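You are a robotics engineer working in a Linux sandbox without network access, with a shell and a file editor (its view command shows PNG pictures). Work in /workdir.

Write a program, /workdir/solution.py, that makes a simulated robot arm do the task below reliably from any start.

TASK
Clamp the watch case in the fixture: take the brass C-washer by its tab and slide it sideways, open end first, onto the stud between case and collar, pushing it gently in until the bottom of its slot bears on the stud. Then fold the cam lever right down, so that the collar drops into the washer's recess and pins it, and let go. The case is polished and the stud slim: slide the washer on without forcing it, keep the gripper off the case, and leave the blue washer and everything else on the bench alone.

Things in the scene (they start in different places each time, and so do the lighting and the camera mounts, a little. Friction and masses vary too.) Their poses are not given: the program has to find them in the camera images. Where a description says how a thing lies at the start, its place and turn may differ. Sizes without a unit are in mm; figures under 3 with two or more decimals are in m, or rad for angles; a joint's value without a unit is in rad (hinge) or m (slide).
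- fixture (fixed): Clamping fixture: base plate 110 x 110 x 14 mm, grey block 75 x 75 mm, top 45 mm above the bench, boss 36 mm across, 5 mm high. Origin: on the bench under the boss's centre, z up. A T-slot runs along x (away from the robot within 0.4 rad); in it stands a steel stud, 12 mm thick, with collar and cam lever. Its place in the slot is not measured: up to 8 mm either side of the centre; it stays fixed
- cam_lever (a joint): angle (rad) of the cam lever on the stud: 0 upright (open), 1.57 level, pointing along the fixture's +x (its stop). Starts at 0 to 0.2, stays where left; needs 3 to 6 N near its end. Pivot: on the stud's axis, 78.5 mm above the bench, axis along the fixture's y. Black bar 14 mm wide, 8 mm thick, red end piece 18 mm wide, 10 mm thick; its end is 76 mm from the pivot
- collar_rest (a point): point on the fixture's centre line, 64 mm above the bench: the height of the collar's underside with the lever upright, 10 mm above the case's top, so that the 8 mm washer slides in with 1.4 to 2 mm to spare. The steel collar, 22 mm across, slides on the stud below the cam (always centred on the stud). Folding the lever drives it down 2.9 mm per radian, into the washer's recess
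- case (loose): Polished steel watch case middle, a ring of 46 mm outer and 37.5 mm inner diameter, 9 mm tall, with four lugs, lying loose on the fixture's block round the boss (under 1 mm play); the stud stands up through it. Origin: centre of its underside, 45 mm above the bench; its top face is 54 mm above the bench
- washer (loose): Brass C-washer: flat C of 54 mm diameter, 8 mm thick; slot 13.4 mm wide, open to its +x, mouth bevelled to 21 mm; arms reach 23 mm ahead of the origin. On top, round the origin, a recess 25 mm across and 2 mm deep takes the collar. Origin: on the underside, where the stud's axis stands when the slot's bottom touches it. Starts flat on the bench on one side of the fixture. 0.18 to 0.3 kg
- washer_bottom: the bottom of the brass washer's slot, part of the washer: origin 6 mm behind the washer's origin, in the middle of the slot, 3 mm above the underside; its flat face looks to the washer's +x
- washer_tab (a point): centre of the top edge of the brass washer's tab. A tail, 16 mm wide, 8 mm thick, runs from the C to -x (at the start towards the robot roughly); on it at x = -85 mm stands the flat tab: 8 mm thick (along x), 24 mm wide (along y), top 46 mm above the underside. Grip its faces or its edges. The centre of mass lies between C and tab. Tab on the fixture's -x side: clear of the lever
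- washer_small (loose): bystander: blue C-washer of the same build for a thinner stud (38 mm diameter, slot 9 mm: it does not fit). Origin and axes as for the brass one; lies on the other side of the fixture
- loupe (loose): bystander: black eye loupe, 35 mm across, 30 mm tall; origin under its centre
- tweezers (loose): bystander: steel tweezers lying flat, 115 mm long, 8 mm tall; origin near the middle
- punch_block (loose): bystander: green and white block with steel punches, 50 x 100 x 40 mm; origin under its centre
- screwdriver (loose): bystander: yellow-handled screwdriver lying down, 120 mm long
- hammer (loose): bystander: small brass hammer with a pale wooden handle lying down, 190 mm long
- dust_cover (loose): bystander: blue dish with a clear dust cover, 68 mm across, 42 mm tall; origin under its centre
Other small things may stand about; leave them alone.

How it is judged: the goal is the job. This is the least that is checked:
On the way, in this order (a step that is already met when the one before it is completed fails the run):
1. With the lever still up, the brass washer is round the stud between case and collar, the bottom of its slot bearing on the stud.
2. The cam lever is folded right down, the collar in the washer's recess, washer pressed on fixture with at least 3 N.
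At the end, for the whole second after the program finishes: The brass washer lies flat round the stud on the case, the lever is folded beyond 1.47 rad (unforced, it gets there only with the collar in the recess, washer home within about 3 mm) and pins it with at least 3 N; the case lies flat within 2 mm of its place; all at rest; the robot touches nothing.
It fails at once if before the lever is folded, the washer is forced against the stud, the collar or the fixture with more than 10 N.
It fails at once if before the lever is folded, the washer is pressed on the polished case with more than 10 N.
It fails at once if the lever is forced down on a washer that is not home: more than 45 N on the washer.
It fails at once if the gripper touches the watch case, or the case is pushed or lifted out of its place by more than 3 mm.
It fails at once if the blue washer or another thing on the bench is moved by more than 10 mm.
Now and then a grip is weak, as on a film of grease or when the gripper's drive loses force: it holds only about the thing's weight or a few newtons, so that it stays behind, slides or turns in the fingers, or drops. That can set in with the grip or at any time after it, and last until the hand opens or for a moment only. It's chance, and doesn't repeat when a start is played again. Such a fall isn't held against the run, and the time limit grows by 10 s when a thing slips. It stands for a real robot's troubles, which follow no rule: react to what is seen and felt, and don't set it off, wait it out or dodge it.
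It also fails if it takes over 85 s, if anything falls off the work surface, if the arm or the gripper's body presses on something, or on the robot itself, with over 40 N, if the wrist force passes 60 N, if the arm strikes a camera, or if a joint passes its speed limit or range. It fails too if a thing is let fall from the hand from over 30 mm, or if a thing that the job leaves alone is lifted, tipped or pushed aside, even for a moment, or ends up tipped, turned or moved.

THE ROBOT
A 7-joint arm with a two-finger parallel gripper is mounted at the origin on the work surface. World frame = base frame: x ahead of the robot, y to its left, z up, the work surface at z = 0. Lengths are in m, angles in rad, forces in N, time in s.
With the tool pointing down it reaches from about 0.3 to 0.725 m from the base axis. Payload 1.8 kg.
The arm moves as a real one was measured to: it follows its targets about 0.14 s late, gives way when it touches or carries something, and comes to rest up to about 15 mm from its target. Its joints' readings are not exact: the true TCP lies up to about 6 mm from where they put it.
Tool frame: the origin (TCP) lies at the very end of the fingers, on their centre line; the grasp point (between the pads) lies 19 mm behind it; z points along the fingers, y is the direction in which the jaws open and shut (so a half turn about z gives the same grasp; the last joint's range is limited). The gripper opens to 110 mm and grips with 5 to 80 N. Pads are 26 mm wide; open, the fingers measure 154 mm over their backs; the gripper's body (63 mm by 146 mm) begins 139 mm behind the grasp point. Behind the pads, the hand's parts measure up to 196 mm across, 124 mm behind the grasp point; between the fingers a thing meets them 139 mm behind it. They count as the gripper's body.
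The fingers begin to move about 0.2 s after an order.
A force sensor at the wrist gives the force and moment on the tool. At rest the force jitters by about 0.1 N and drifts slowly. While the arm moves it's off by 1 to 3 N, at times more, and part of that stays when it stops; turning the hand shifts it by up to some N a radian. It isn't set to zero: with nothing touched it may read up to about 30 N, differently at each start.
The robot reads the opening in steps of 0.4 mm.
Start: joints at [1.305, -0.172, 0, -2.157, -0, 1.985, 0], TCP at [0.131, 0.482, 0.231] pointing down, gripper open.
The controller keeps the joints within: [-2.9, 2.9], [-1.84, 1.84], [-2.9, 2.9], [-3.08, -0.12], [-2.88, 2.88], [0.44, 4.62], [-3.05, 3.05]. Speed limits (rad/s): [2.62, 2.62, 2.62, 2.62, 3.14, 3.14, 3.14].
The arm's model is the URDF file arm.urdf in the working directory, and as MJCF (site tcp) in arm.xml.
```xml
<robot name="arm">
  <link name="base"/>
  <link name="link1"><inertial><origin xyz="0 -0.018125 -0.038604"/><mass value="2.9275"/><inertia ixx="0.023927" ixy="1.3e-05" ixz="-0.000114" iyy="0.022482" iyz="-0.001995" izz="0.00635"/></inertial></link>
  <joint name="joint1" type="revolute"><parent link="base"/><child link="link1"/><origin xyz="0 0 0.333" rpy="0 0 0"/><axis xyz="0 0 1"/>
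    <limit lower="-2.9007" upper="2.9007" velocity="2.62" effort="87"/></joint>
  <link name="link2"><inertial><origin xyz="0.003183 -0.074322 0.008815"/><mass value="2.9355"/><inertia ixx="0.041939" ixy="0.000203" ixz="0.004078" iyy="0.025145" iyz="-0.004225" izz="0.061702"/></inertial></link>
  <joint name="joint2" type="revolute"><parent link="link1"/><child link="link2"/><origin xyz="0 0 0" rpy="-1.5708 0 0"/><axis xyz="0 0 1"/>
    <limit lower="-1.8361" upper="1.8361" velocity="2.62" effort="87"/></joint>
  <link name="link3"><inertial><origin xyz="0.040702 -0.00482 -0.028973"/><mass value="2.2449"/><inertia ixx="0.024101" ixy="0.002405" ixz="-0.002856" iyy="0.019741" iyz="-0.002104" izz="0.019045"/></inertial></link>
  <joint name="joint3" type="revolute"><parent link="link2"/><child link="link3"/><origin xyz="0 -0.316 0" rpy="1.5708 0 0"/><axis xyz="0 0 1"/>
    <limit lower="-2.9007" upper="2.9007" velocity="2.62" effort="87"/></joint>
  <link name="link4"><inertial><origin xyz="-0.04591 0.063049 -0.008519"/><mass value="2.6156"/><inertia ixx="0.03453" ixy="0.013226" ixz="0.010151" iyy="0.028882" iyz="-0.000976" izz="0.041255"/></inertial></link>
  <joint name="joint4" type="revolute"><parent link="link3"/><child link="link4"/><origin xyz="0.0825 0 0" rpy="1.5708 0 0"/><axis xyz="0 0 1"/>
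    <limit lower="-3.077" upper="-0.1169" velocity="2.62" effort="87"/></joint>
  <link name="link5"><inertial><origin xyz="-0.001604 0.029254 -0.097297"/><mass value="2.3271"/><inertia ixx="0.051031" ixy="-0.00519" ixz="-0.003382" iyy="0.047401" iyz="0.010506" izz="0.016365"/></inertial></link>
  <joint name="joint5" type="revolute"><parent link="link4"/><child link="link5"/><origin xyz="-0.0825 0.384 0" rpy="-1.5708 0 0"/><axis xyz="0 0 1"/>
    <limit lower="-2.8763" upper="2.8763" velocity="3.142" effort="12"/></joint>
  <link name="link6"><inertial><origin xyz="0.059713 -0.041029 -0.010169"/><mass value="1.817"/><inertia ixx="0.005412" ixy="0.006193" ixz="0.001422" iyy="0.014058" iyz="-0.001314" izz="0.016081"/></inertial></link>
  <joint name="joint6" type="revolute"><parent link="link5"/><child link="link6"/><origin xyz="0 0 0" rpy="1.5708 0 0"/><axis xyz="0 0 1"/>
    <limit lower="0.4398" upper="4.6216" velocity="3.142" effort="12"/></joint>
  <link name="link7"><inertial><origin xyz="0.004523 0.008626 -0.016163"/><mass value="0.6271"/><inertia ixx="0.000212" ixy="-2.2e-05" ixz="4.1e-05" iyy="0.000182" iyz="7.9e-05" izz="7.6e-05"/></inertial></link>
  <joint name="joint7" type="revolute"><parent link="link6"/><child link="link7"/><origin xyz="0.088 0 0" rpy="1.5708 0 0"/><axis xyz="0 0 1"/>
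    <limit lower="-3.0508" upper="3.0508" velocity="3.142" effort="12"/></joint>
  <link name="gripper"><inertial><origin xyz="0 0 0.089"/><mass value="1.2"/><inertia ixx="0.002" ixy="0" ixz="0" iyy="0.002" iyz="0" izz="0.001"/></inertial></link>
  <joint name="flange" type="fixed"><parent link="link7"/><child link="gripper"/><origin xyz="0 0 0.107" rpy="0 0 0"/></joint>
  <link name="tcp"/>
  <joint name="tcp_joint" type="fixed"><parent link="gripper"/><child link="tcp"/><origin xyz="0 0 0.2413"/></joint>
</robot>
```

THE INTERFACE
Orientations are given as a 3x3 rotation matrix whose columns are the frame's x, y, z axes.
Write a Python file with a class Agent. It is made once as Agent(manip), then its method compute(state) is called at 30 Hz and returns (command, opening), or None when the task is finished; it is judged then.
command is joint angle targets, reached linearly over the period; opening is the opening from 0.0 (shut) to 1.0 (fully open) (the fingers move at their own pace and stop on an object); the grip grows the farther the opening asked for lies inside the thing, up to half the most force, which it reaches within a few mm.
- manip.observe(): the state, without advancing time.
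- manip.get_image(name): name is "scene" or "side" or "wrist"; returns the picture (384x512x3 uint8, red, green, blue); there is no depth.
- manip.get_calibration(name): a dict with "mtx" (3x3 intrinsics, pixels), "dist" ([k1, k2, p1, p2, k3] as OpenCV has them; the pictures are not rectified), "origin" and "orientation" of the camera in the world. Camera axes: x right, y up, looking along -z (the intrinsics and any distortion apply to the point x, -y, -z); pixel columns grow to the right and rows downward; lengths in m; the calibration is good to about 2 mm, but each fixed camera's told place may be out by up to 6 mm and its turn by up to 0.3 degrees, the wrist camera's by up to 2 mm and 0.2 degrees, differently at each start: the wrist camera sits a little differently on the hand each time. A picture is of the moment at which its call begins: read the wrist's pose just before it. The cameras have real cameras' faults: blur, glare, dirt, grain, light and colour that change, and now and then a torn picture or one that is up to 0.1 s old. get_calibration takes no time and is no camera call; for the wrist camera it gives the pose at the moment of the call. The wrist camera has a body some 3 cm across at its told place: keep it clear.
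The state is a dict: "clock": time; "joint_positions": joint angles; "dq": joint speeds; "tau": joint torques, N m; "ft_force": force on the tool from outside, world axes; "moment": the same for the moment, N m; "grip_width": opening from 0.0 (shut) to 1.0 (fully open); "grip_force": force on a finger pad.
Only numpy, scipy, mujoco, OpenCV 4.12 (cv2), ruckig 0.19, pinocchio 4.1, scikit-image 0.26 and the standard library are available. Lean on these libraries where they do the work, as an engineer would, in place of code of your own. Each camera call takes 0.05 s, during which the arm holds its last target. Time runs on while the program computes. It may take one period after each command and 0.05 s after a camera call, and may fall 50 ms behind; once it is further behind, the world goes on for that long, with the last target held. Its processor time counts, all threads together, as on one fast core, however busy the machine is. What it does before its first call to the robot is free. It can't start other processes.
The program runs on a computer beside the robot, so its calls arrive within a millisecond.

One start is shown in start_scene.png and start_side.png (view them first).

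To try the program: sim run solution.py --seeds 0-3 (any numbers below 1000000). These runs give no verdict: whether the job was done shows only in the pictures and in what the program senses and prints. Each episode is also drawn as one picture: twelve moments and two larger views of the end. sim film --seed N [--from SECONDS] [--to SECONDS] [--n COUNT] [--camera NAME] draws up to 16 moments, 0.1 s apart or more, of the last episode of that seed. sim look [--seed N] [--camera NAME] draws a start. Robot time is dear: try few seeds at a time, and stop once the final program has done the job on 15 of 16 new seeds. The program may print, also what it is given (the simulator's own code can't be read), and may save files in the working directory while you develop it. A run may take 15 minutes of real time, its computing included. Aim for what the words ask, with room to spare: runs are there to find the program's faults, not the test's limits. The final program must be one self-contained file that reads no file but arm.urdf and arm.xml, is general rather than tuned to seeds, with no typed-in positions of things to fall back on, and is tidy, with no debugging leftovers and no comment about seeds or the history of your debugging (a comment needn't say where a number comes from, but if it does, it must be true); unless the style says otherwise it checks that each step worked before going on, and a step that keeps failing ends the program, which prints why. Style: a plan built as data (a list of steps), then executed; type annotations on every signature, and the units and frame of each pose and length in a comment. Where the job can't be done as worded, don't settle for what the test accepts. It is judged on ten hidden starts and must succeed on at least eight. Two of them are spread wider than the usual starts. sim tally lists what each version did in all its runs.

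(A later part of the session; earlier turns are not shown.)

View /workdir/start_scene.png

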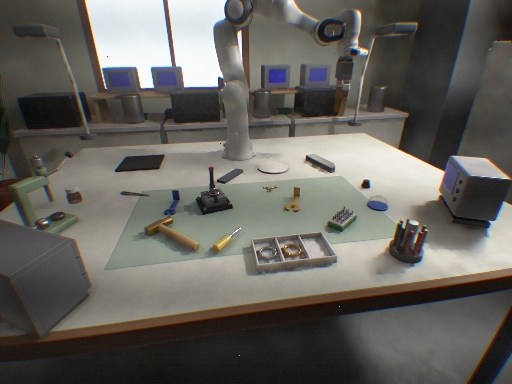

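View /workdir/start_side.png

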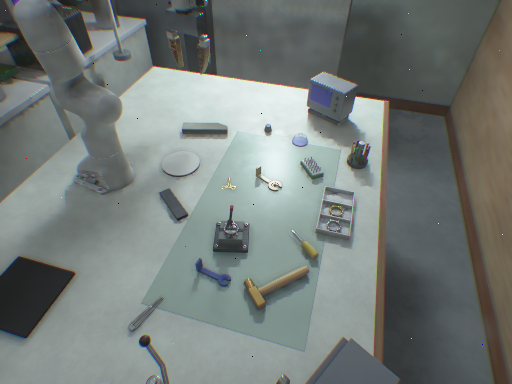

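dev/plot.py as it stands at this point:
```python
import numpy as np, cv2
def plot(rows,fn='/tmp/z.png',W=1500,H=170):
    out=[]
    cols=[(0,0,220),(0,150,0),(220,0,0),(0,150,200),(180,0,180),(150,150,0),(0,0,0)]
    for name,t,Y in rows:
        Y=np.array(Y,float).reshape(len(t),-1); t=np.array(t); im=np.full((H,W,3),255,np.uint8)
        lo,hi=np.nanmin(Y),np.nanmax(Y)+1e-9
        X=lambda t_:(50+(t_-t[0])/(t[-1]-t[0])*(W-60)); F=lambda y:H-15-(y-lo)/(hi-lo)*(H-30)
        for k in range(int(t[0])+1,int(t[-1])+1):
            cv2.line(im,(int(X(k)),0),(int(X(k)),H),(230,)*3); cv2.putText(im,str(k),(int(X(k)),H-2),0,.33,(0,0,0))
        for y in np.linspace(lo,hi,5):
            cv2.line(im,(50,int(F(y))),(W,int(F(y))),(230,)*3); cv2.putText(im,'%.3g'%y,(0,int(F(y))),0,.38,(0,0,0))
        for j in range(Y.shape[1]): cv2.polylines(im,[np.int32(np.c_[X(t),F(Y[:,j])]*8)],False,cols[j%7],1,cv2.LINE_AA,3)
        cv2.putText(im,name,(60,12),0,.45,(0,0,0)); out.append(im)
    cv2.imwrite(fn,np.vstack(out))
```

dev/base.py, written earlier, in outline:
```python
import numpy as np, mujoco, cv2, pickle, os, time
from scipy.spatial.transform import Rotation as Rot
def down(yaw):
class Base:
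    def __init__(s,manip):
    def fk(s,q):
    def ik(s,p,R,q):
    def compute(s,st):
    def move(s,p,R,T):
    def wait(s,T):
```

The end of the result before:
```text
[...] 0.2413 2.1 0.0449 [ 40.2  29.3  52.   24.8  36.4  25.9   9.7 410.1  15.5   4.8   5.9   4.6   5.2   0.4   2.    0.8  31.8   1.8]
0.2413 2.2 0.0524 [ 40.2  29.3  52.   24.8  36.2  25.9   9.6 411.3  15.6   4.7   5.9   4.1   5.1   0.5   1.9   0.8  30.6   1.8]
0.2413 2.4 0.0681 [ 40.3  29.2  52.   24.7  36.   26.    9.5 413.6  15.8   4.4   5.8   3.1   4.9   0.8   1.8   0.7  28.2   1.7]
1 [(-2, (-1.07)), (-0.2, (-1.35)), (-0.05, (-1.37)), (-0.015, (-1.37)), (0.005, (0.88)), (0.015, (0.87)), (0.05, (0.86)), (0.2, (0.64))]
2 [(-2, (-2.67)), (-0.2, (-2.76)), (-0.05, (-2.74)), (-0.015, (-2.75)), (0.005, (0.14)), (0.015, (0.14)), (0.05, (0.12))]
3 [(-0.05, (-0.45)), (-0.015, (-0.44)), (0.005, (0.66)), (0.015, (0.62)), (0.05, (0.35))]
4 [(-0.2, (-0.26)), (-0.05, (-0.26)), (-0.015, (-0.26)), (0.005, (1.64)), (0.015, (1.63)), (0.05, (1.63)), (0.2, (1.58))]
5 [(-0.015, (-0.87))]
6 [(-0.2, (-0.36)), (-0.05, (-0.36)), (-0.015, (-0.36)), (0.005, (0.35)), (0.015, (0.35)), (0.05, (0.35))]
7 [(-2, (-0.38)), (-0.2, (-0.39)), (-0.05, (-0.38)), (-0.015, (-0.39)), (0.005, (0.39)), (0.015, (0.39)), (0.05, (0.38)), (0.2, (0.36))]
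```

```bash
cd /workdir; cat > dev/offline.py <<'E'
import sys; sys.path.insert(0,'dev')
from plot import *; from base import *
KQ=np.array([40,30,50,25,35,25,10.]);DQ=np.array([4,6,5,5,3,2,1.]);KX=np.array([400]*3+[15.]*3);DX=np.array([37]*3+[2.]*3)
FR=np.array([1.12,1.44,.55,.95,.78,.355,.385]); B=np.array([-.25,-1.3,.1,.69,-.08,0,0])
def run(comp,ki,lam,v0,kp,seed,leak=0):
    rg=np.random.default_rng(seed)
    b=Base(None); M=mujoco.MjModel.from_xml_path('arm.xml'); M.opt.timestep=1/600; M.opt.gravity[:]=0
    M.dof_frictionloss[:]=FR*rg.uniform(.8,1.25,7); M.dof_solimp[:,:2]=.9999; M.dof_solref[:,0]=.004; bias=rg.normal(0,.4,7)*FR
    D=mujoco.MjData(M); q=b.ik(np.array([.5,0.05,.08]),down(1.57),np.array([0,.3,0,-2.2,0,2.5,-1.5])); D.qpos[:]=q
    p=np.array([.5,.05,.08]); P=[]
    for d,T,w in [([0,0,0],.1,1),([-.05,.1,.05],1.2,1),([.05,-.1,-.05],1.2,1),([0,0,-.006],1,.5),([0,0,.001],.3,.7),([.04,.012,0],3,.5),([.005,.0015,0],1,.5),([0,.002,0],.3,1),([-.002,0,0],.3,1)]:
        n=int(T*30); u=np.arange(1,n+1)/n; u=u*u*(3-2*u); P+=list(p+np.outer(u,d)); p=P[-1]; P+=[p]*int(w*30)
    Q=[]
    for p in P: q=b.ik(p,down(1.57),q); Q.append(q)
    cm=[Q[0]]*3; I=np.zeros(7); J=np.zeros((6,7)); out=[]; Mm=np.zeros((7,7))
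    for i in range(len(Q)):
        mujoco.mj_forward(M,D); mujoco.mj_jacSite(M,D,J[:3],J[3:],0); mujoco.mj_fullM(M,Mm,D.qM) if hasattr(D,'qM') else mujoco.mj_fullM(M,D,Mm)
        K=np.diag(KQ)+J.T@(KX[:,None]*J); C=np.diag(DQ)+J.T@(DX[:,None]*J)
        h=lambda k:Q[max(i-k,0)]
        v=(h(0)-h(2))*15; a=(h(0)-2*h(1)+h(2))*900
        e=h(3)-D.qpos; ed=(h(2)-h(4))*15-D.qvel
        I+=ki/30*K@np.clip(e,-.003,.003)
        u=C@v+Mm@a+comp*FR*np.tanh((v+lam*(e+leak*ed))/v0)+I+kp*K@(e+leak*ed)
        cm.append(h(1)+np.linalg.solve(K,u))
        out.append(np.r_[(D.site_xpos[0]-P[max(i-3,0)])*1e3,Rot.from_matrix(D.site_xmat[0].reshape(3,3)@down(1.57).T).as_rotvec()*85])
        for k in range(20):
            x=len(cm)-1+(k+.5)/20-1.6; j=int(x); c=cm[j]+(x-j)*(cm[min(j+1,len(cm)-1)]-cm[j])
            D.qfrc_applied[:]=K@(c-D.qpos)-C@D.qvel-bias; mujoco.mj_step(M,D)
    return np.array(out)
if __name__=='__main__':
    rows=[]
    for prm in [(0,3,0,1,0,0),(.8,3,5,.005,0,0),(.8,3,5,.005,1,.05),(.8,6,5,.005,1.5,.06),(.7,6,10,.005,1.5,.08),(.8,8,5,.01,2.5,.08),(.6,8,8,.004,2.,.08),(.9,5,8,.004,2.,.1)]:
        o=[run(*prm[:5],s,prm[5]) for s in range(4)]
        print(prm,np.sqrt(np.mean(np.array(o)[:,160:]**2,(0,1))).round(2),np.abs(np.array(o)[:,160:]).max((0,1)).round(2))
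        rows.append((str(prm),np.arange(len(o[0]))/30,np.clip(o[1],-3,3)))
    plot(rows,H=140)
E
time python dev/offline.py
```

View /tmp/z.png

```text
Traceback (most recent call last):
  File "/workdir/dev/offline.py", line 33, in <module>
    o=[run(*prm[:5],s,prm[5]) for s in range(4)]
       ~~~^^^^^^^^^^^^^^^^^^^
  File "/workdir/dev/offline.py", line 17, in run
    mujoco.mj_forward(M,D); mujoco.mj_jacSite(M,D,J[:3],J[3:],0); mujoco.mj_fullM(M,Mm,D.qM) if hasattr(D,'qM') else mujoco.mj_fullM(M,D,Mm)
                                                                  ~~~~~~~~~~~~~~~^^^^^^^^^^^
TypeError: mj_fullM(): incompatible function arguments. The following argument types are supported:
    1. (m: mujoco._structs.MjModel, d: mujoco._structs.MjData, dst: typing.Annotated[numpy.typing.NDArray[numpy.float64], "[m, n]", "flags.writeable", "flags.c_contiguous"]) -> None

Invoked with: <mujoco._structs.MjModel object at 0x7f70127f3130>, array([[0., 0., 0., 0., 0., 0., 0.],
       [0., 0., 0., 0., 0., 0., 0.],
       [0., 0., 0., 0., 0., 0., 0.],
       [0., 0., 0., 0., 0., 0., 0.],
       [0., 0., 0., 0., 0., 0., 0.],
       [0., 0., 0., 0., 0., 0., 0.],
       [0., 0., 0., 0., 0., 0., 0.]]), array([ 1.5979,  2.143 , -0.0125,  1.5057, -0.015 ,  1.3393,  1.4363, -0.0191, -1.0105, -0.0193,  0.0528,  0.0203, -0.0129, -0.0057, -0.0136,  0.1363,  0.0034,  0.2446, -0.0019, -0.1747, -0.002 ,
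        0.0391, -0.0001,  0.0013,  0.0004, -0.004 ,  0.0003, -0.004 ])

real	0m0.667s
user	0m1.157s
sys	0m0.073s
```

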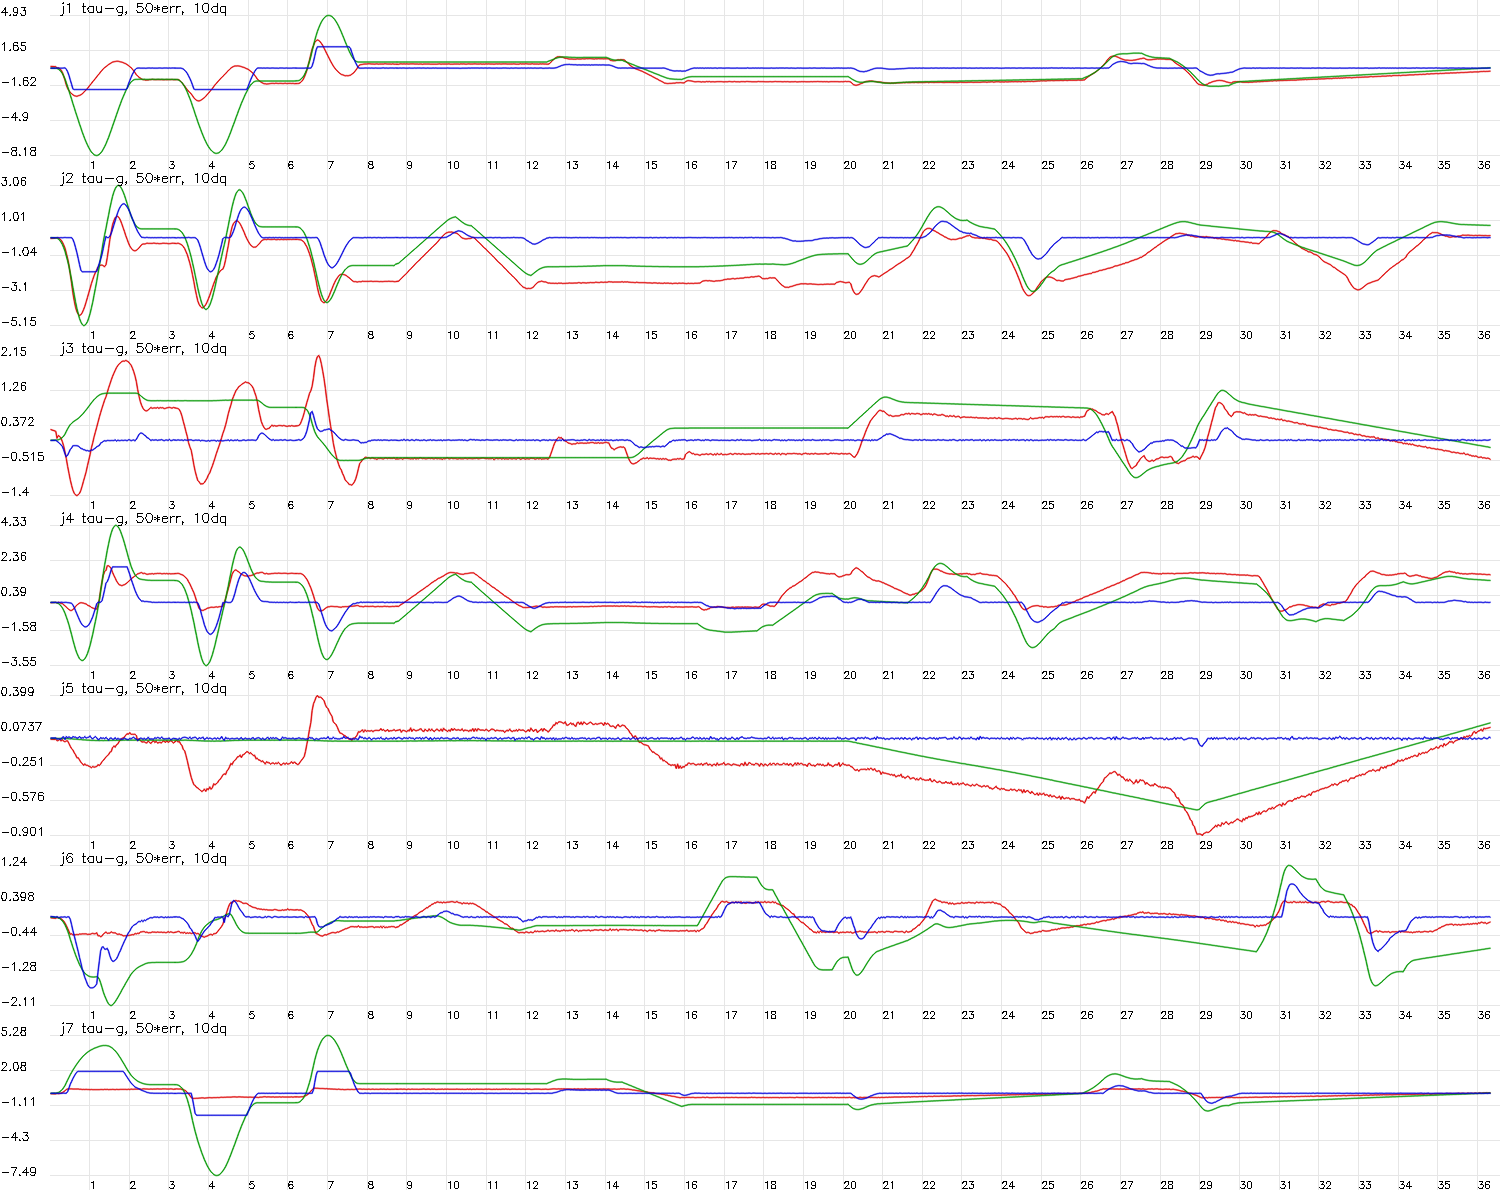

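```bash
cd /workdir; sed -i "s/mujoco.mj_fullM(M,Mm,D.qM) if hasattr(D,'qM') else //; s/e=h(3)-D.qpos/e=.4*h(2)+.6*h(3)-D.qpos/; s/ed=(h(2)-h(4))\*15/ed=(h(2)-h(3))*30/; s/P\[max(i-3,0)\]/.6*P[max(i-3,0)]-.4*P[max(i-2,0)]/" dev/offline.py; time python dev/offline.py
```

View /tmp/z.png

```text
(0, 3, 0, 1, 0, 0) [3.78 2.76 1.94 0.06 0.41 0.48] [8.65 5.77 6.14 0.19 1.93 1.67]
(0.8, 3, 5, 0.005, 0, 0) [0.61 0.46 0.4  0.01 0.07 0.17] [3.09 1.81 1.85 0.04 0.39 0.81]
(0.8, 3, 5, 0.005, 1, 0.05) [0.36 0.38 0.3  0.01 0.05 0.11] [1.73 1.5  0.93 0.02 0.17 0.49]
(0.8, 6, 5, 0.005, 1.5, 0.06) [0.25 0.25 0.32 0.01 0.05 0.08] [1.19 1.   1.28 0.03 0.22 0.4 ]
(0.7, 6, 10, 0.005, 1.5, 0.08) [0.31 0.22 0.36 0.01 0.05 0.08] [1.33 1.27 1.63 0.03 0.26 0.41]
(0.8, 8, 5, 0.01, 2.5, 0.08) [627.67 362.39 469.63 111.93 110.22 115.28] [1587.81 1056.3  1284.75  247.92  262.78  253.98]
(0.6, 8, 8, 0.004, 2.0, 0.08) [504.47 360.88 470.65 114.89 115.28 107.64] [1505.65 1034.11 1268.95  254.4   258.22  259.84]
(0.9, 5, 8, 0.004, 2.0, 0.1) [630.01 344.34 491.23 113.35 112.5  113.08] [1601.57 1068.4  1274.28  265.54  251.08  262.  ]
WARNING: Nan, Inf or huge value in QACC at DOF 1. The simulation is unstable. Time = 10.9700.

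WARNING: Nan, Inf or huge value in QACC at DOF 0. The simulation is unstable. Time = 15.2567.

WARNING: Nan, Inf or huge value in QACC at DOF 4. The simulation is unstable. Time = 9.7050.

WARNING: Nan, Inf or huge value in QACC at DOF 0. The simulation is unstable. Time = 11.9267.

WARNING: Nan, Inf or huge value in QACC at DOF 0. The simulation is unstable. Time = 11.6817.


real	0m12.295s
user	0m12.746s
sys	0m0.110s
```

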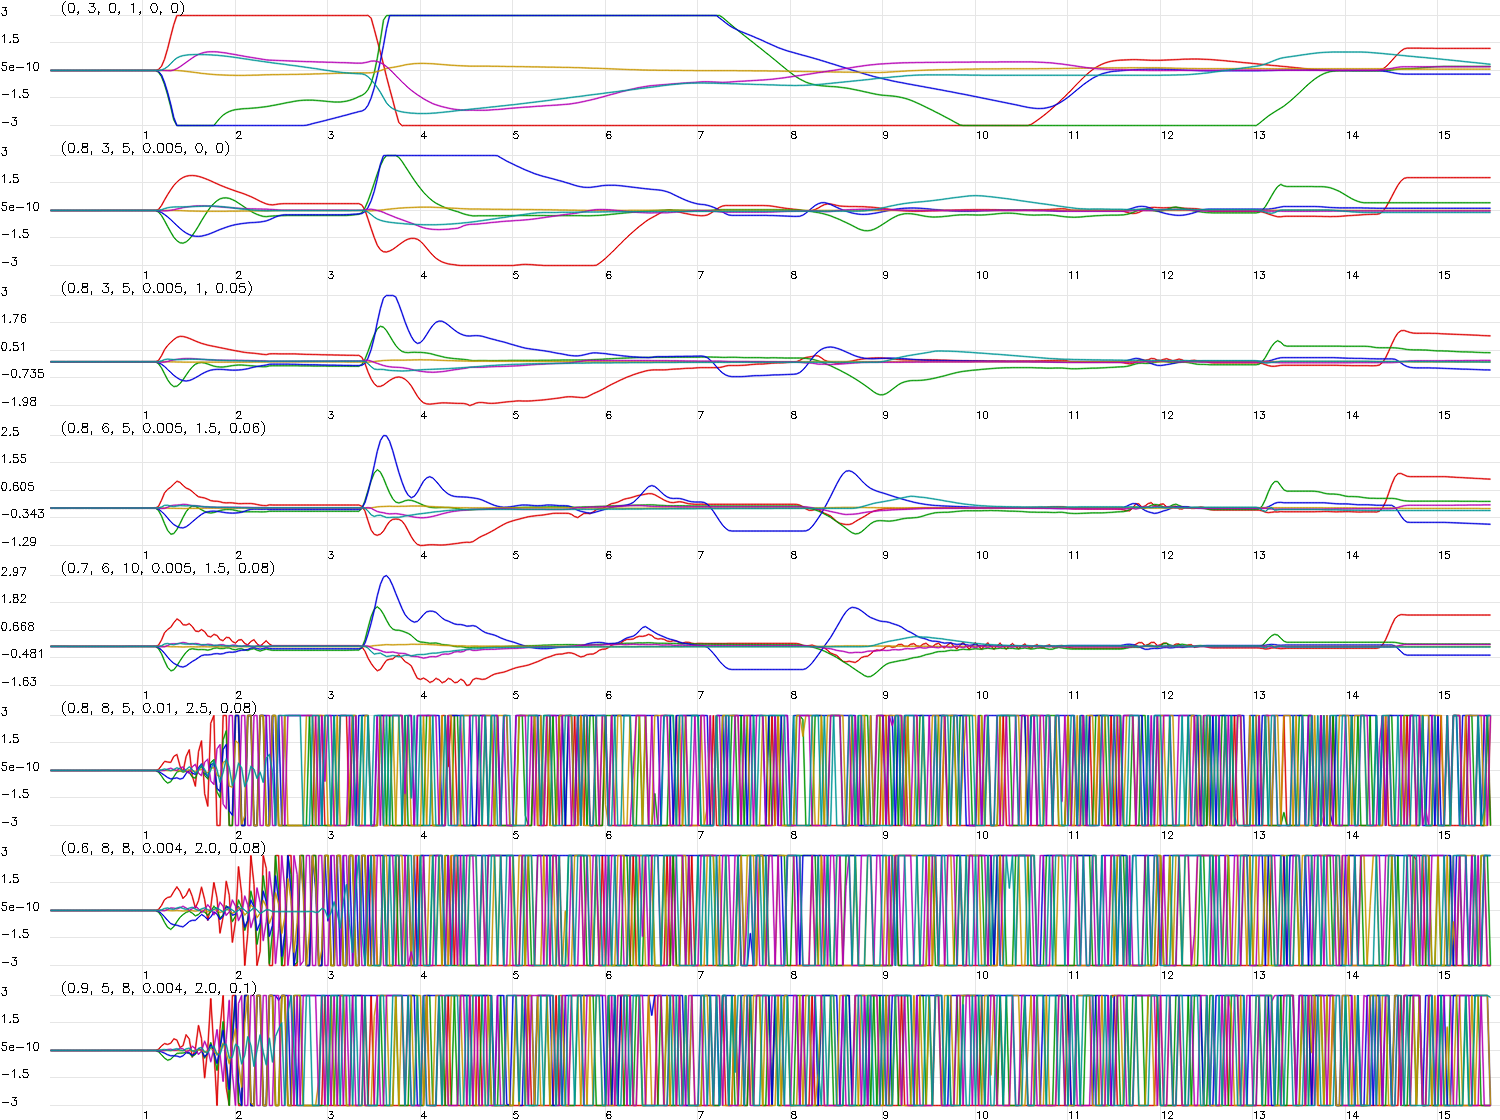

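```bash
cd /workdir; rm -f MUJOCO_LOG.TXT; cat >> dev/base.py <<'E'
KQ=np.array([40,30,50,25,35,25,10.]);DQ=np.array([4,6,5,5,3,2,1.]);KX=np.array([400]*3+[15.]*3);DX=np.array([37]*3+[2.]*3)
FR=np.array([1.12,1.44,.55,.95,.78,.355,.385])
class Base2(Base):
    def compute(s,st):
        s.st=st
        if s.g is None:
            s.q=st['joint_positions'].copy(); s.p,s.R=s.fk(s.q); s.g=s.run(); s.tag='%.3f'%abs(st['ft_force'][0]); s.hist=[s.q]*4
        try: next(s.g)
        except StopIteration:
            pickle.dump((s.log,s.pics),open(f'data/{s.name}_{s.tag}.pkl','wb')); print(s.tag); return None
        s.q=s.ik(s.p,s.R,s.q); s.hist.append(s.q); h=lambda k:s.hist[-1-k]
        q=st['joint_positions']; s.D.qpos[:]=q; mujoco.mj_forward(s.M,s.D); J=np.zeros((6,7)); Mm=np.zeros((7,7))
        mujoco.mj_jacSite(s.M,s.D,J[:3],J[3:],0); mujoco.mj_fullM(s.M,s.D,Mm)
        K=np.diag(KQ)+J.T@(KX[:,None]*J); C=np.diag(DQ)+J.T@(DX[:,None]*J)
        v=(h(0)-h(2))*15; a=(h(0)-2*h(1)+h(2))*900; qr=.4*h(2)+.6*h(3)
        e=qr-q; ed=(h(2)-h(3))*30-st['dq']
        s.I+=5/30*K@np.clip(e,-.003,.003); e2=e+.04*ed
        u=C@v+Mm@a+.85*FR*np.tanh((v+6*e2)/.005)+s.I+1.2*K@e2
        cmd=h(1)+np.linalg.solve(K,u)
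        s.log.append(dict(st,qref=qr,cmd=cmd,pref=s.fk(qr)[0],p=s.fk(q)[0],op=s.op,I=s.I.copy()))
        return cmd,s.op
def ray(cal,uv,z):
    n=cv2.undistortPoints(np.array([[uv]],float),cal['mtx'],cal['dist'])[0,0]; d=cal['orientation']@[n[0],-n[1],-1]
    return cal['origin']+d*(z-cal['origin'][2])/d[2]
E
python - <<'E'
import sys; sys.path.insert(0,'dev')
from base import *; import glob
log,pics=pickle.load(open(glob.glob('data/p1*')[0],'rb'))
c=pics[3]['cal']
print(ray(c,(824-512,128),.008),ray(c,(801-512,180),.046),ray(c,(713-512,99),.05),ray(c,(697-512,59),.014),ray(c,(679-512,120),.014))
E
```

```text
[ 0.5108 -0.3124  0.008 ] [ 0.4337 -0.2726  0.046 ] [ 0.5538 -0.1441  0.05  ] [ 0.6155 -0.1165  0.014 ] [ 0.5255 -0.0837  0.014 ]
```

```bash
cd /workdir; cat > dev/p2.py <<'E'
class Agent(Base2):
    name='p2'
    def run(s):
        H=np.pi/2; fy=-.349; f=np.array([.554,-.144,0]); ex=np.array([np.cos(fy),np.sin(fy),0]); Z=np.array([0,0,1.])
        s.op=.35
        yield from s.move(f-.085*ex+.2*Z,down(fy+H),2.5); yield from s.wait(.3); s.snap()
        yield from s.move(f-.1*ex+.1*Z,down(fy+H),1.); yield from s.wait(.3); s.snap()
        yield from s.move(f-.13*ex+.1*Z,down(fy),1.5); yield from s.wait(.3); s.snap()
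        t=np.array([.4345,-.273,0])
        yield from s.move(t+.09*Z,down(-.475+H),1.5); yield from s.wait(.3); s.snap()
        yield from s.move(t+.016*Z,down(-.475+H),1.5); yield from s.wait(.3); s.snap()
        s.op=0; yield from s.wait(1.2); s.snap()
        yield from s.move(t+.08*Z,down(-.475+H),1.2); yield from s.wait(.5); s.snap()
        yield from s.move(f-.13*ex+.08*Z,down(fy+H),2); yield from s.wait(.5); s.snap(); s.snap('side')
        yield from s.wait(1)
E
cat dev/base.py dev/p2.py > dev/run.py; sim run dev/run.py --seeds 0
python - <<'E'
import sys; sys.path.insert(0,'dev')
from plot import *; import pickle,glob
log,pics=pickle.load(open(glob.glob('data/p2*')[0],'rb'))
g=lambda k:np.array([l[k] for l in log]); t=g('clock'); m=t>8.5
plot([('err mm',t,np.clip((g('p')-g('pref'))*1e3,-4,4)),('F',t,g('ft_force')-g('ft_force')[0]),('M',t,g('moment')-g('moment')[0]),('I',t,g('I')),('w',t[m],g('grip_width')[m]*110),('gf',t,g('grip_force'))])
im=[p['img'][...,::-1] for p in pics]
cv2.imwrite('/tmp/y.png',np.vstack([np.hstack(im[i:i+3]) for i in (0,3,6)]))
E
```

View /tmp/z.png

View /tmp/y.png

```text
seed 0: ran (17.65 s)
  peaks (forces smoothed over 0.04 s; joint_speed as a share of its limit): {'wrist_N': 4.13, 'joint_speed': 0.71}
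  printed:
    2.986
seed 0 drawn, picture: /workdir/pics/film_4_0.png
1 run
```

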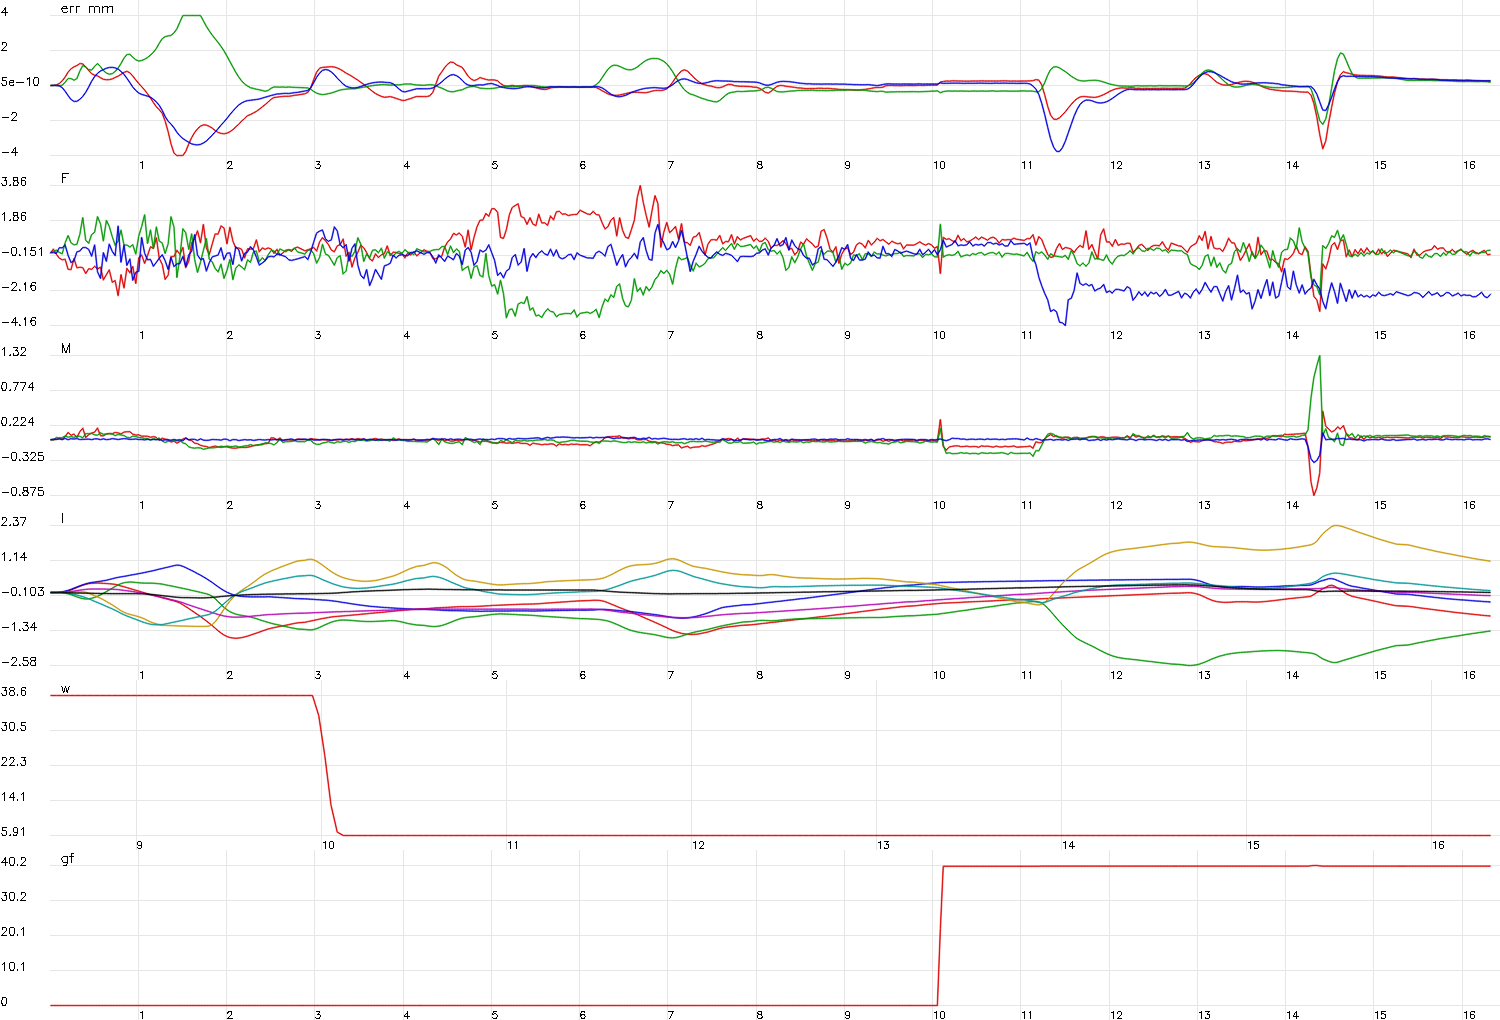

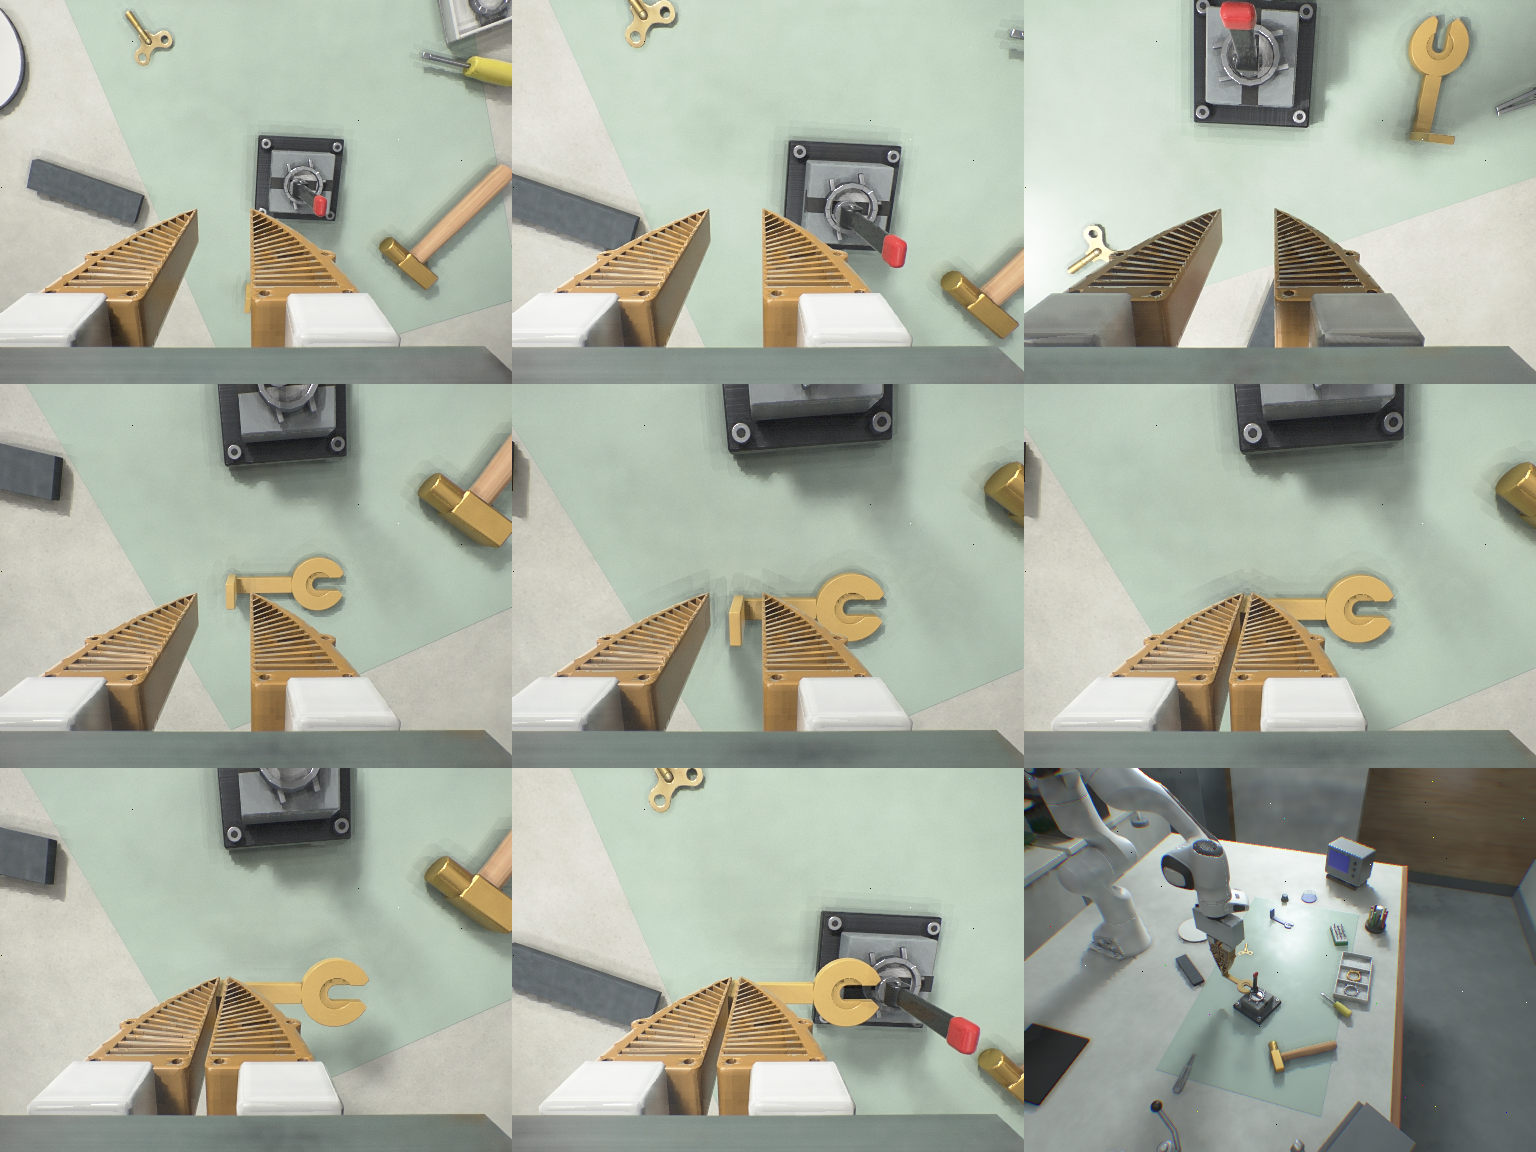

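```bash
cd /workdir; python - <<'E'
import pickle,glob,cv2,numpy as np
log,pics=pickle.load(open(glob.glob('data/p2*')[0],'rb'))
def c(i,x,y,w,h,f): return cv2.resize(pics[i]['img'][y:y+h,x:x+w,::-1],None,fx=f,fy=f,interpolation=cv2.INTER_CUBIC)
cv2.imwrite('/tmp/y.png',np.vstack([np.hstack([c(1,262,130,150,140,5),c(2,150,0,150,140,5)]),np.hstack([c(7,280,135,150,140,5),c(3,210,130,150,140,5)])]))
E
```

View /tmp/y.png

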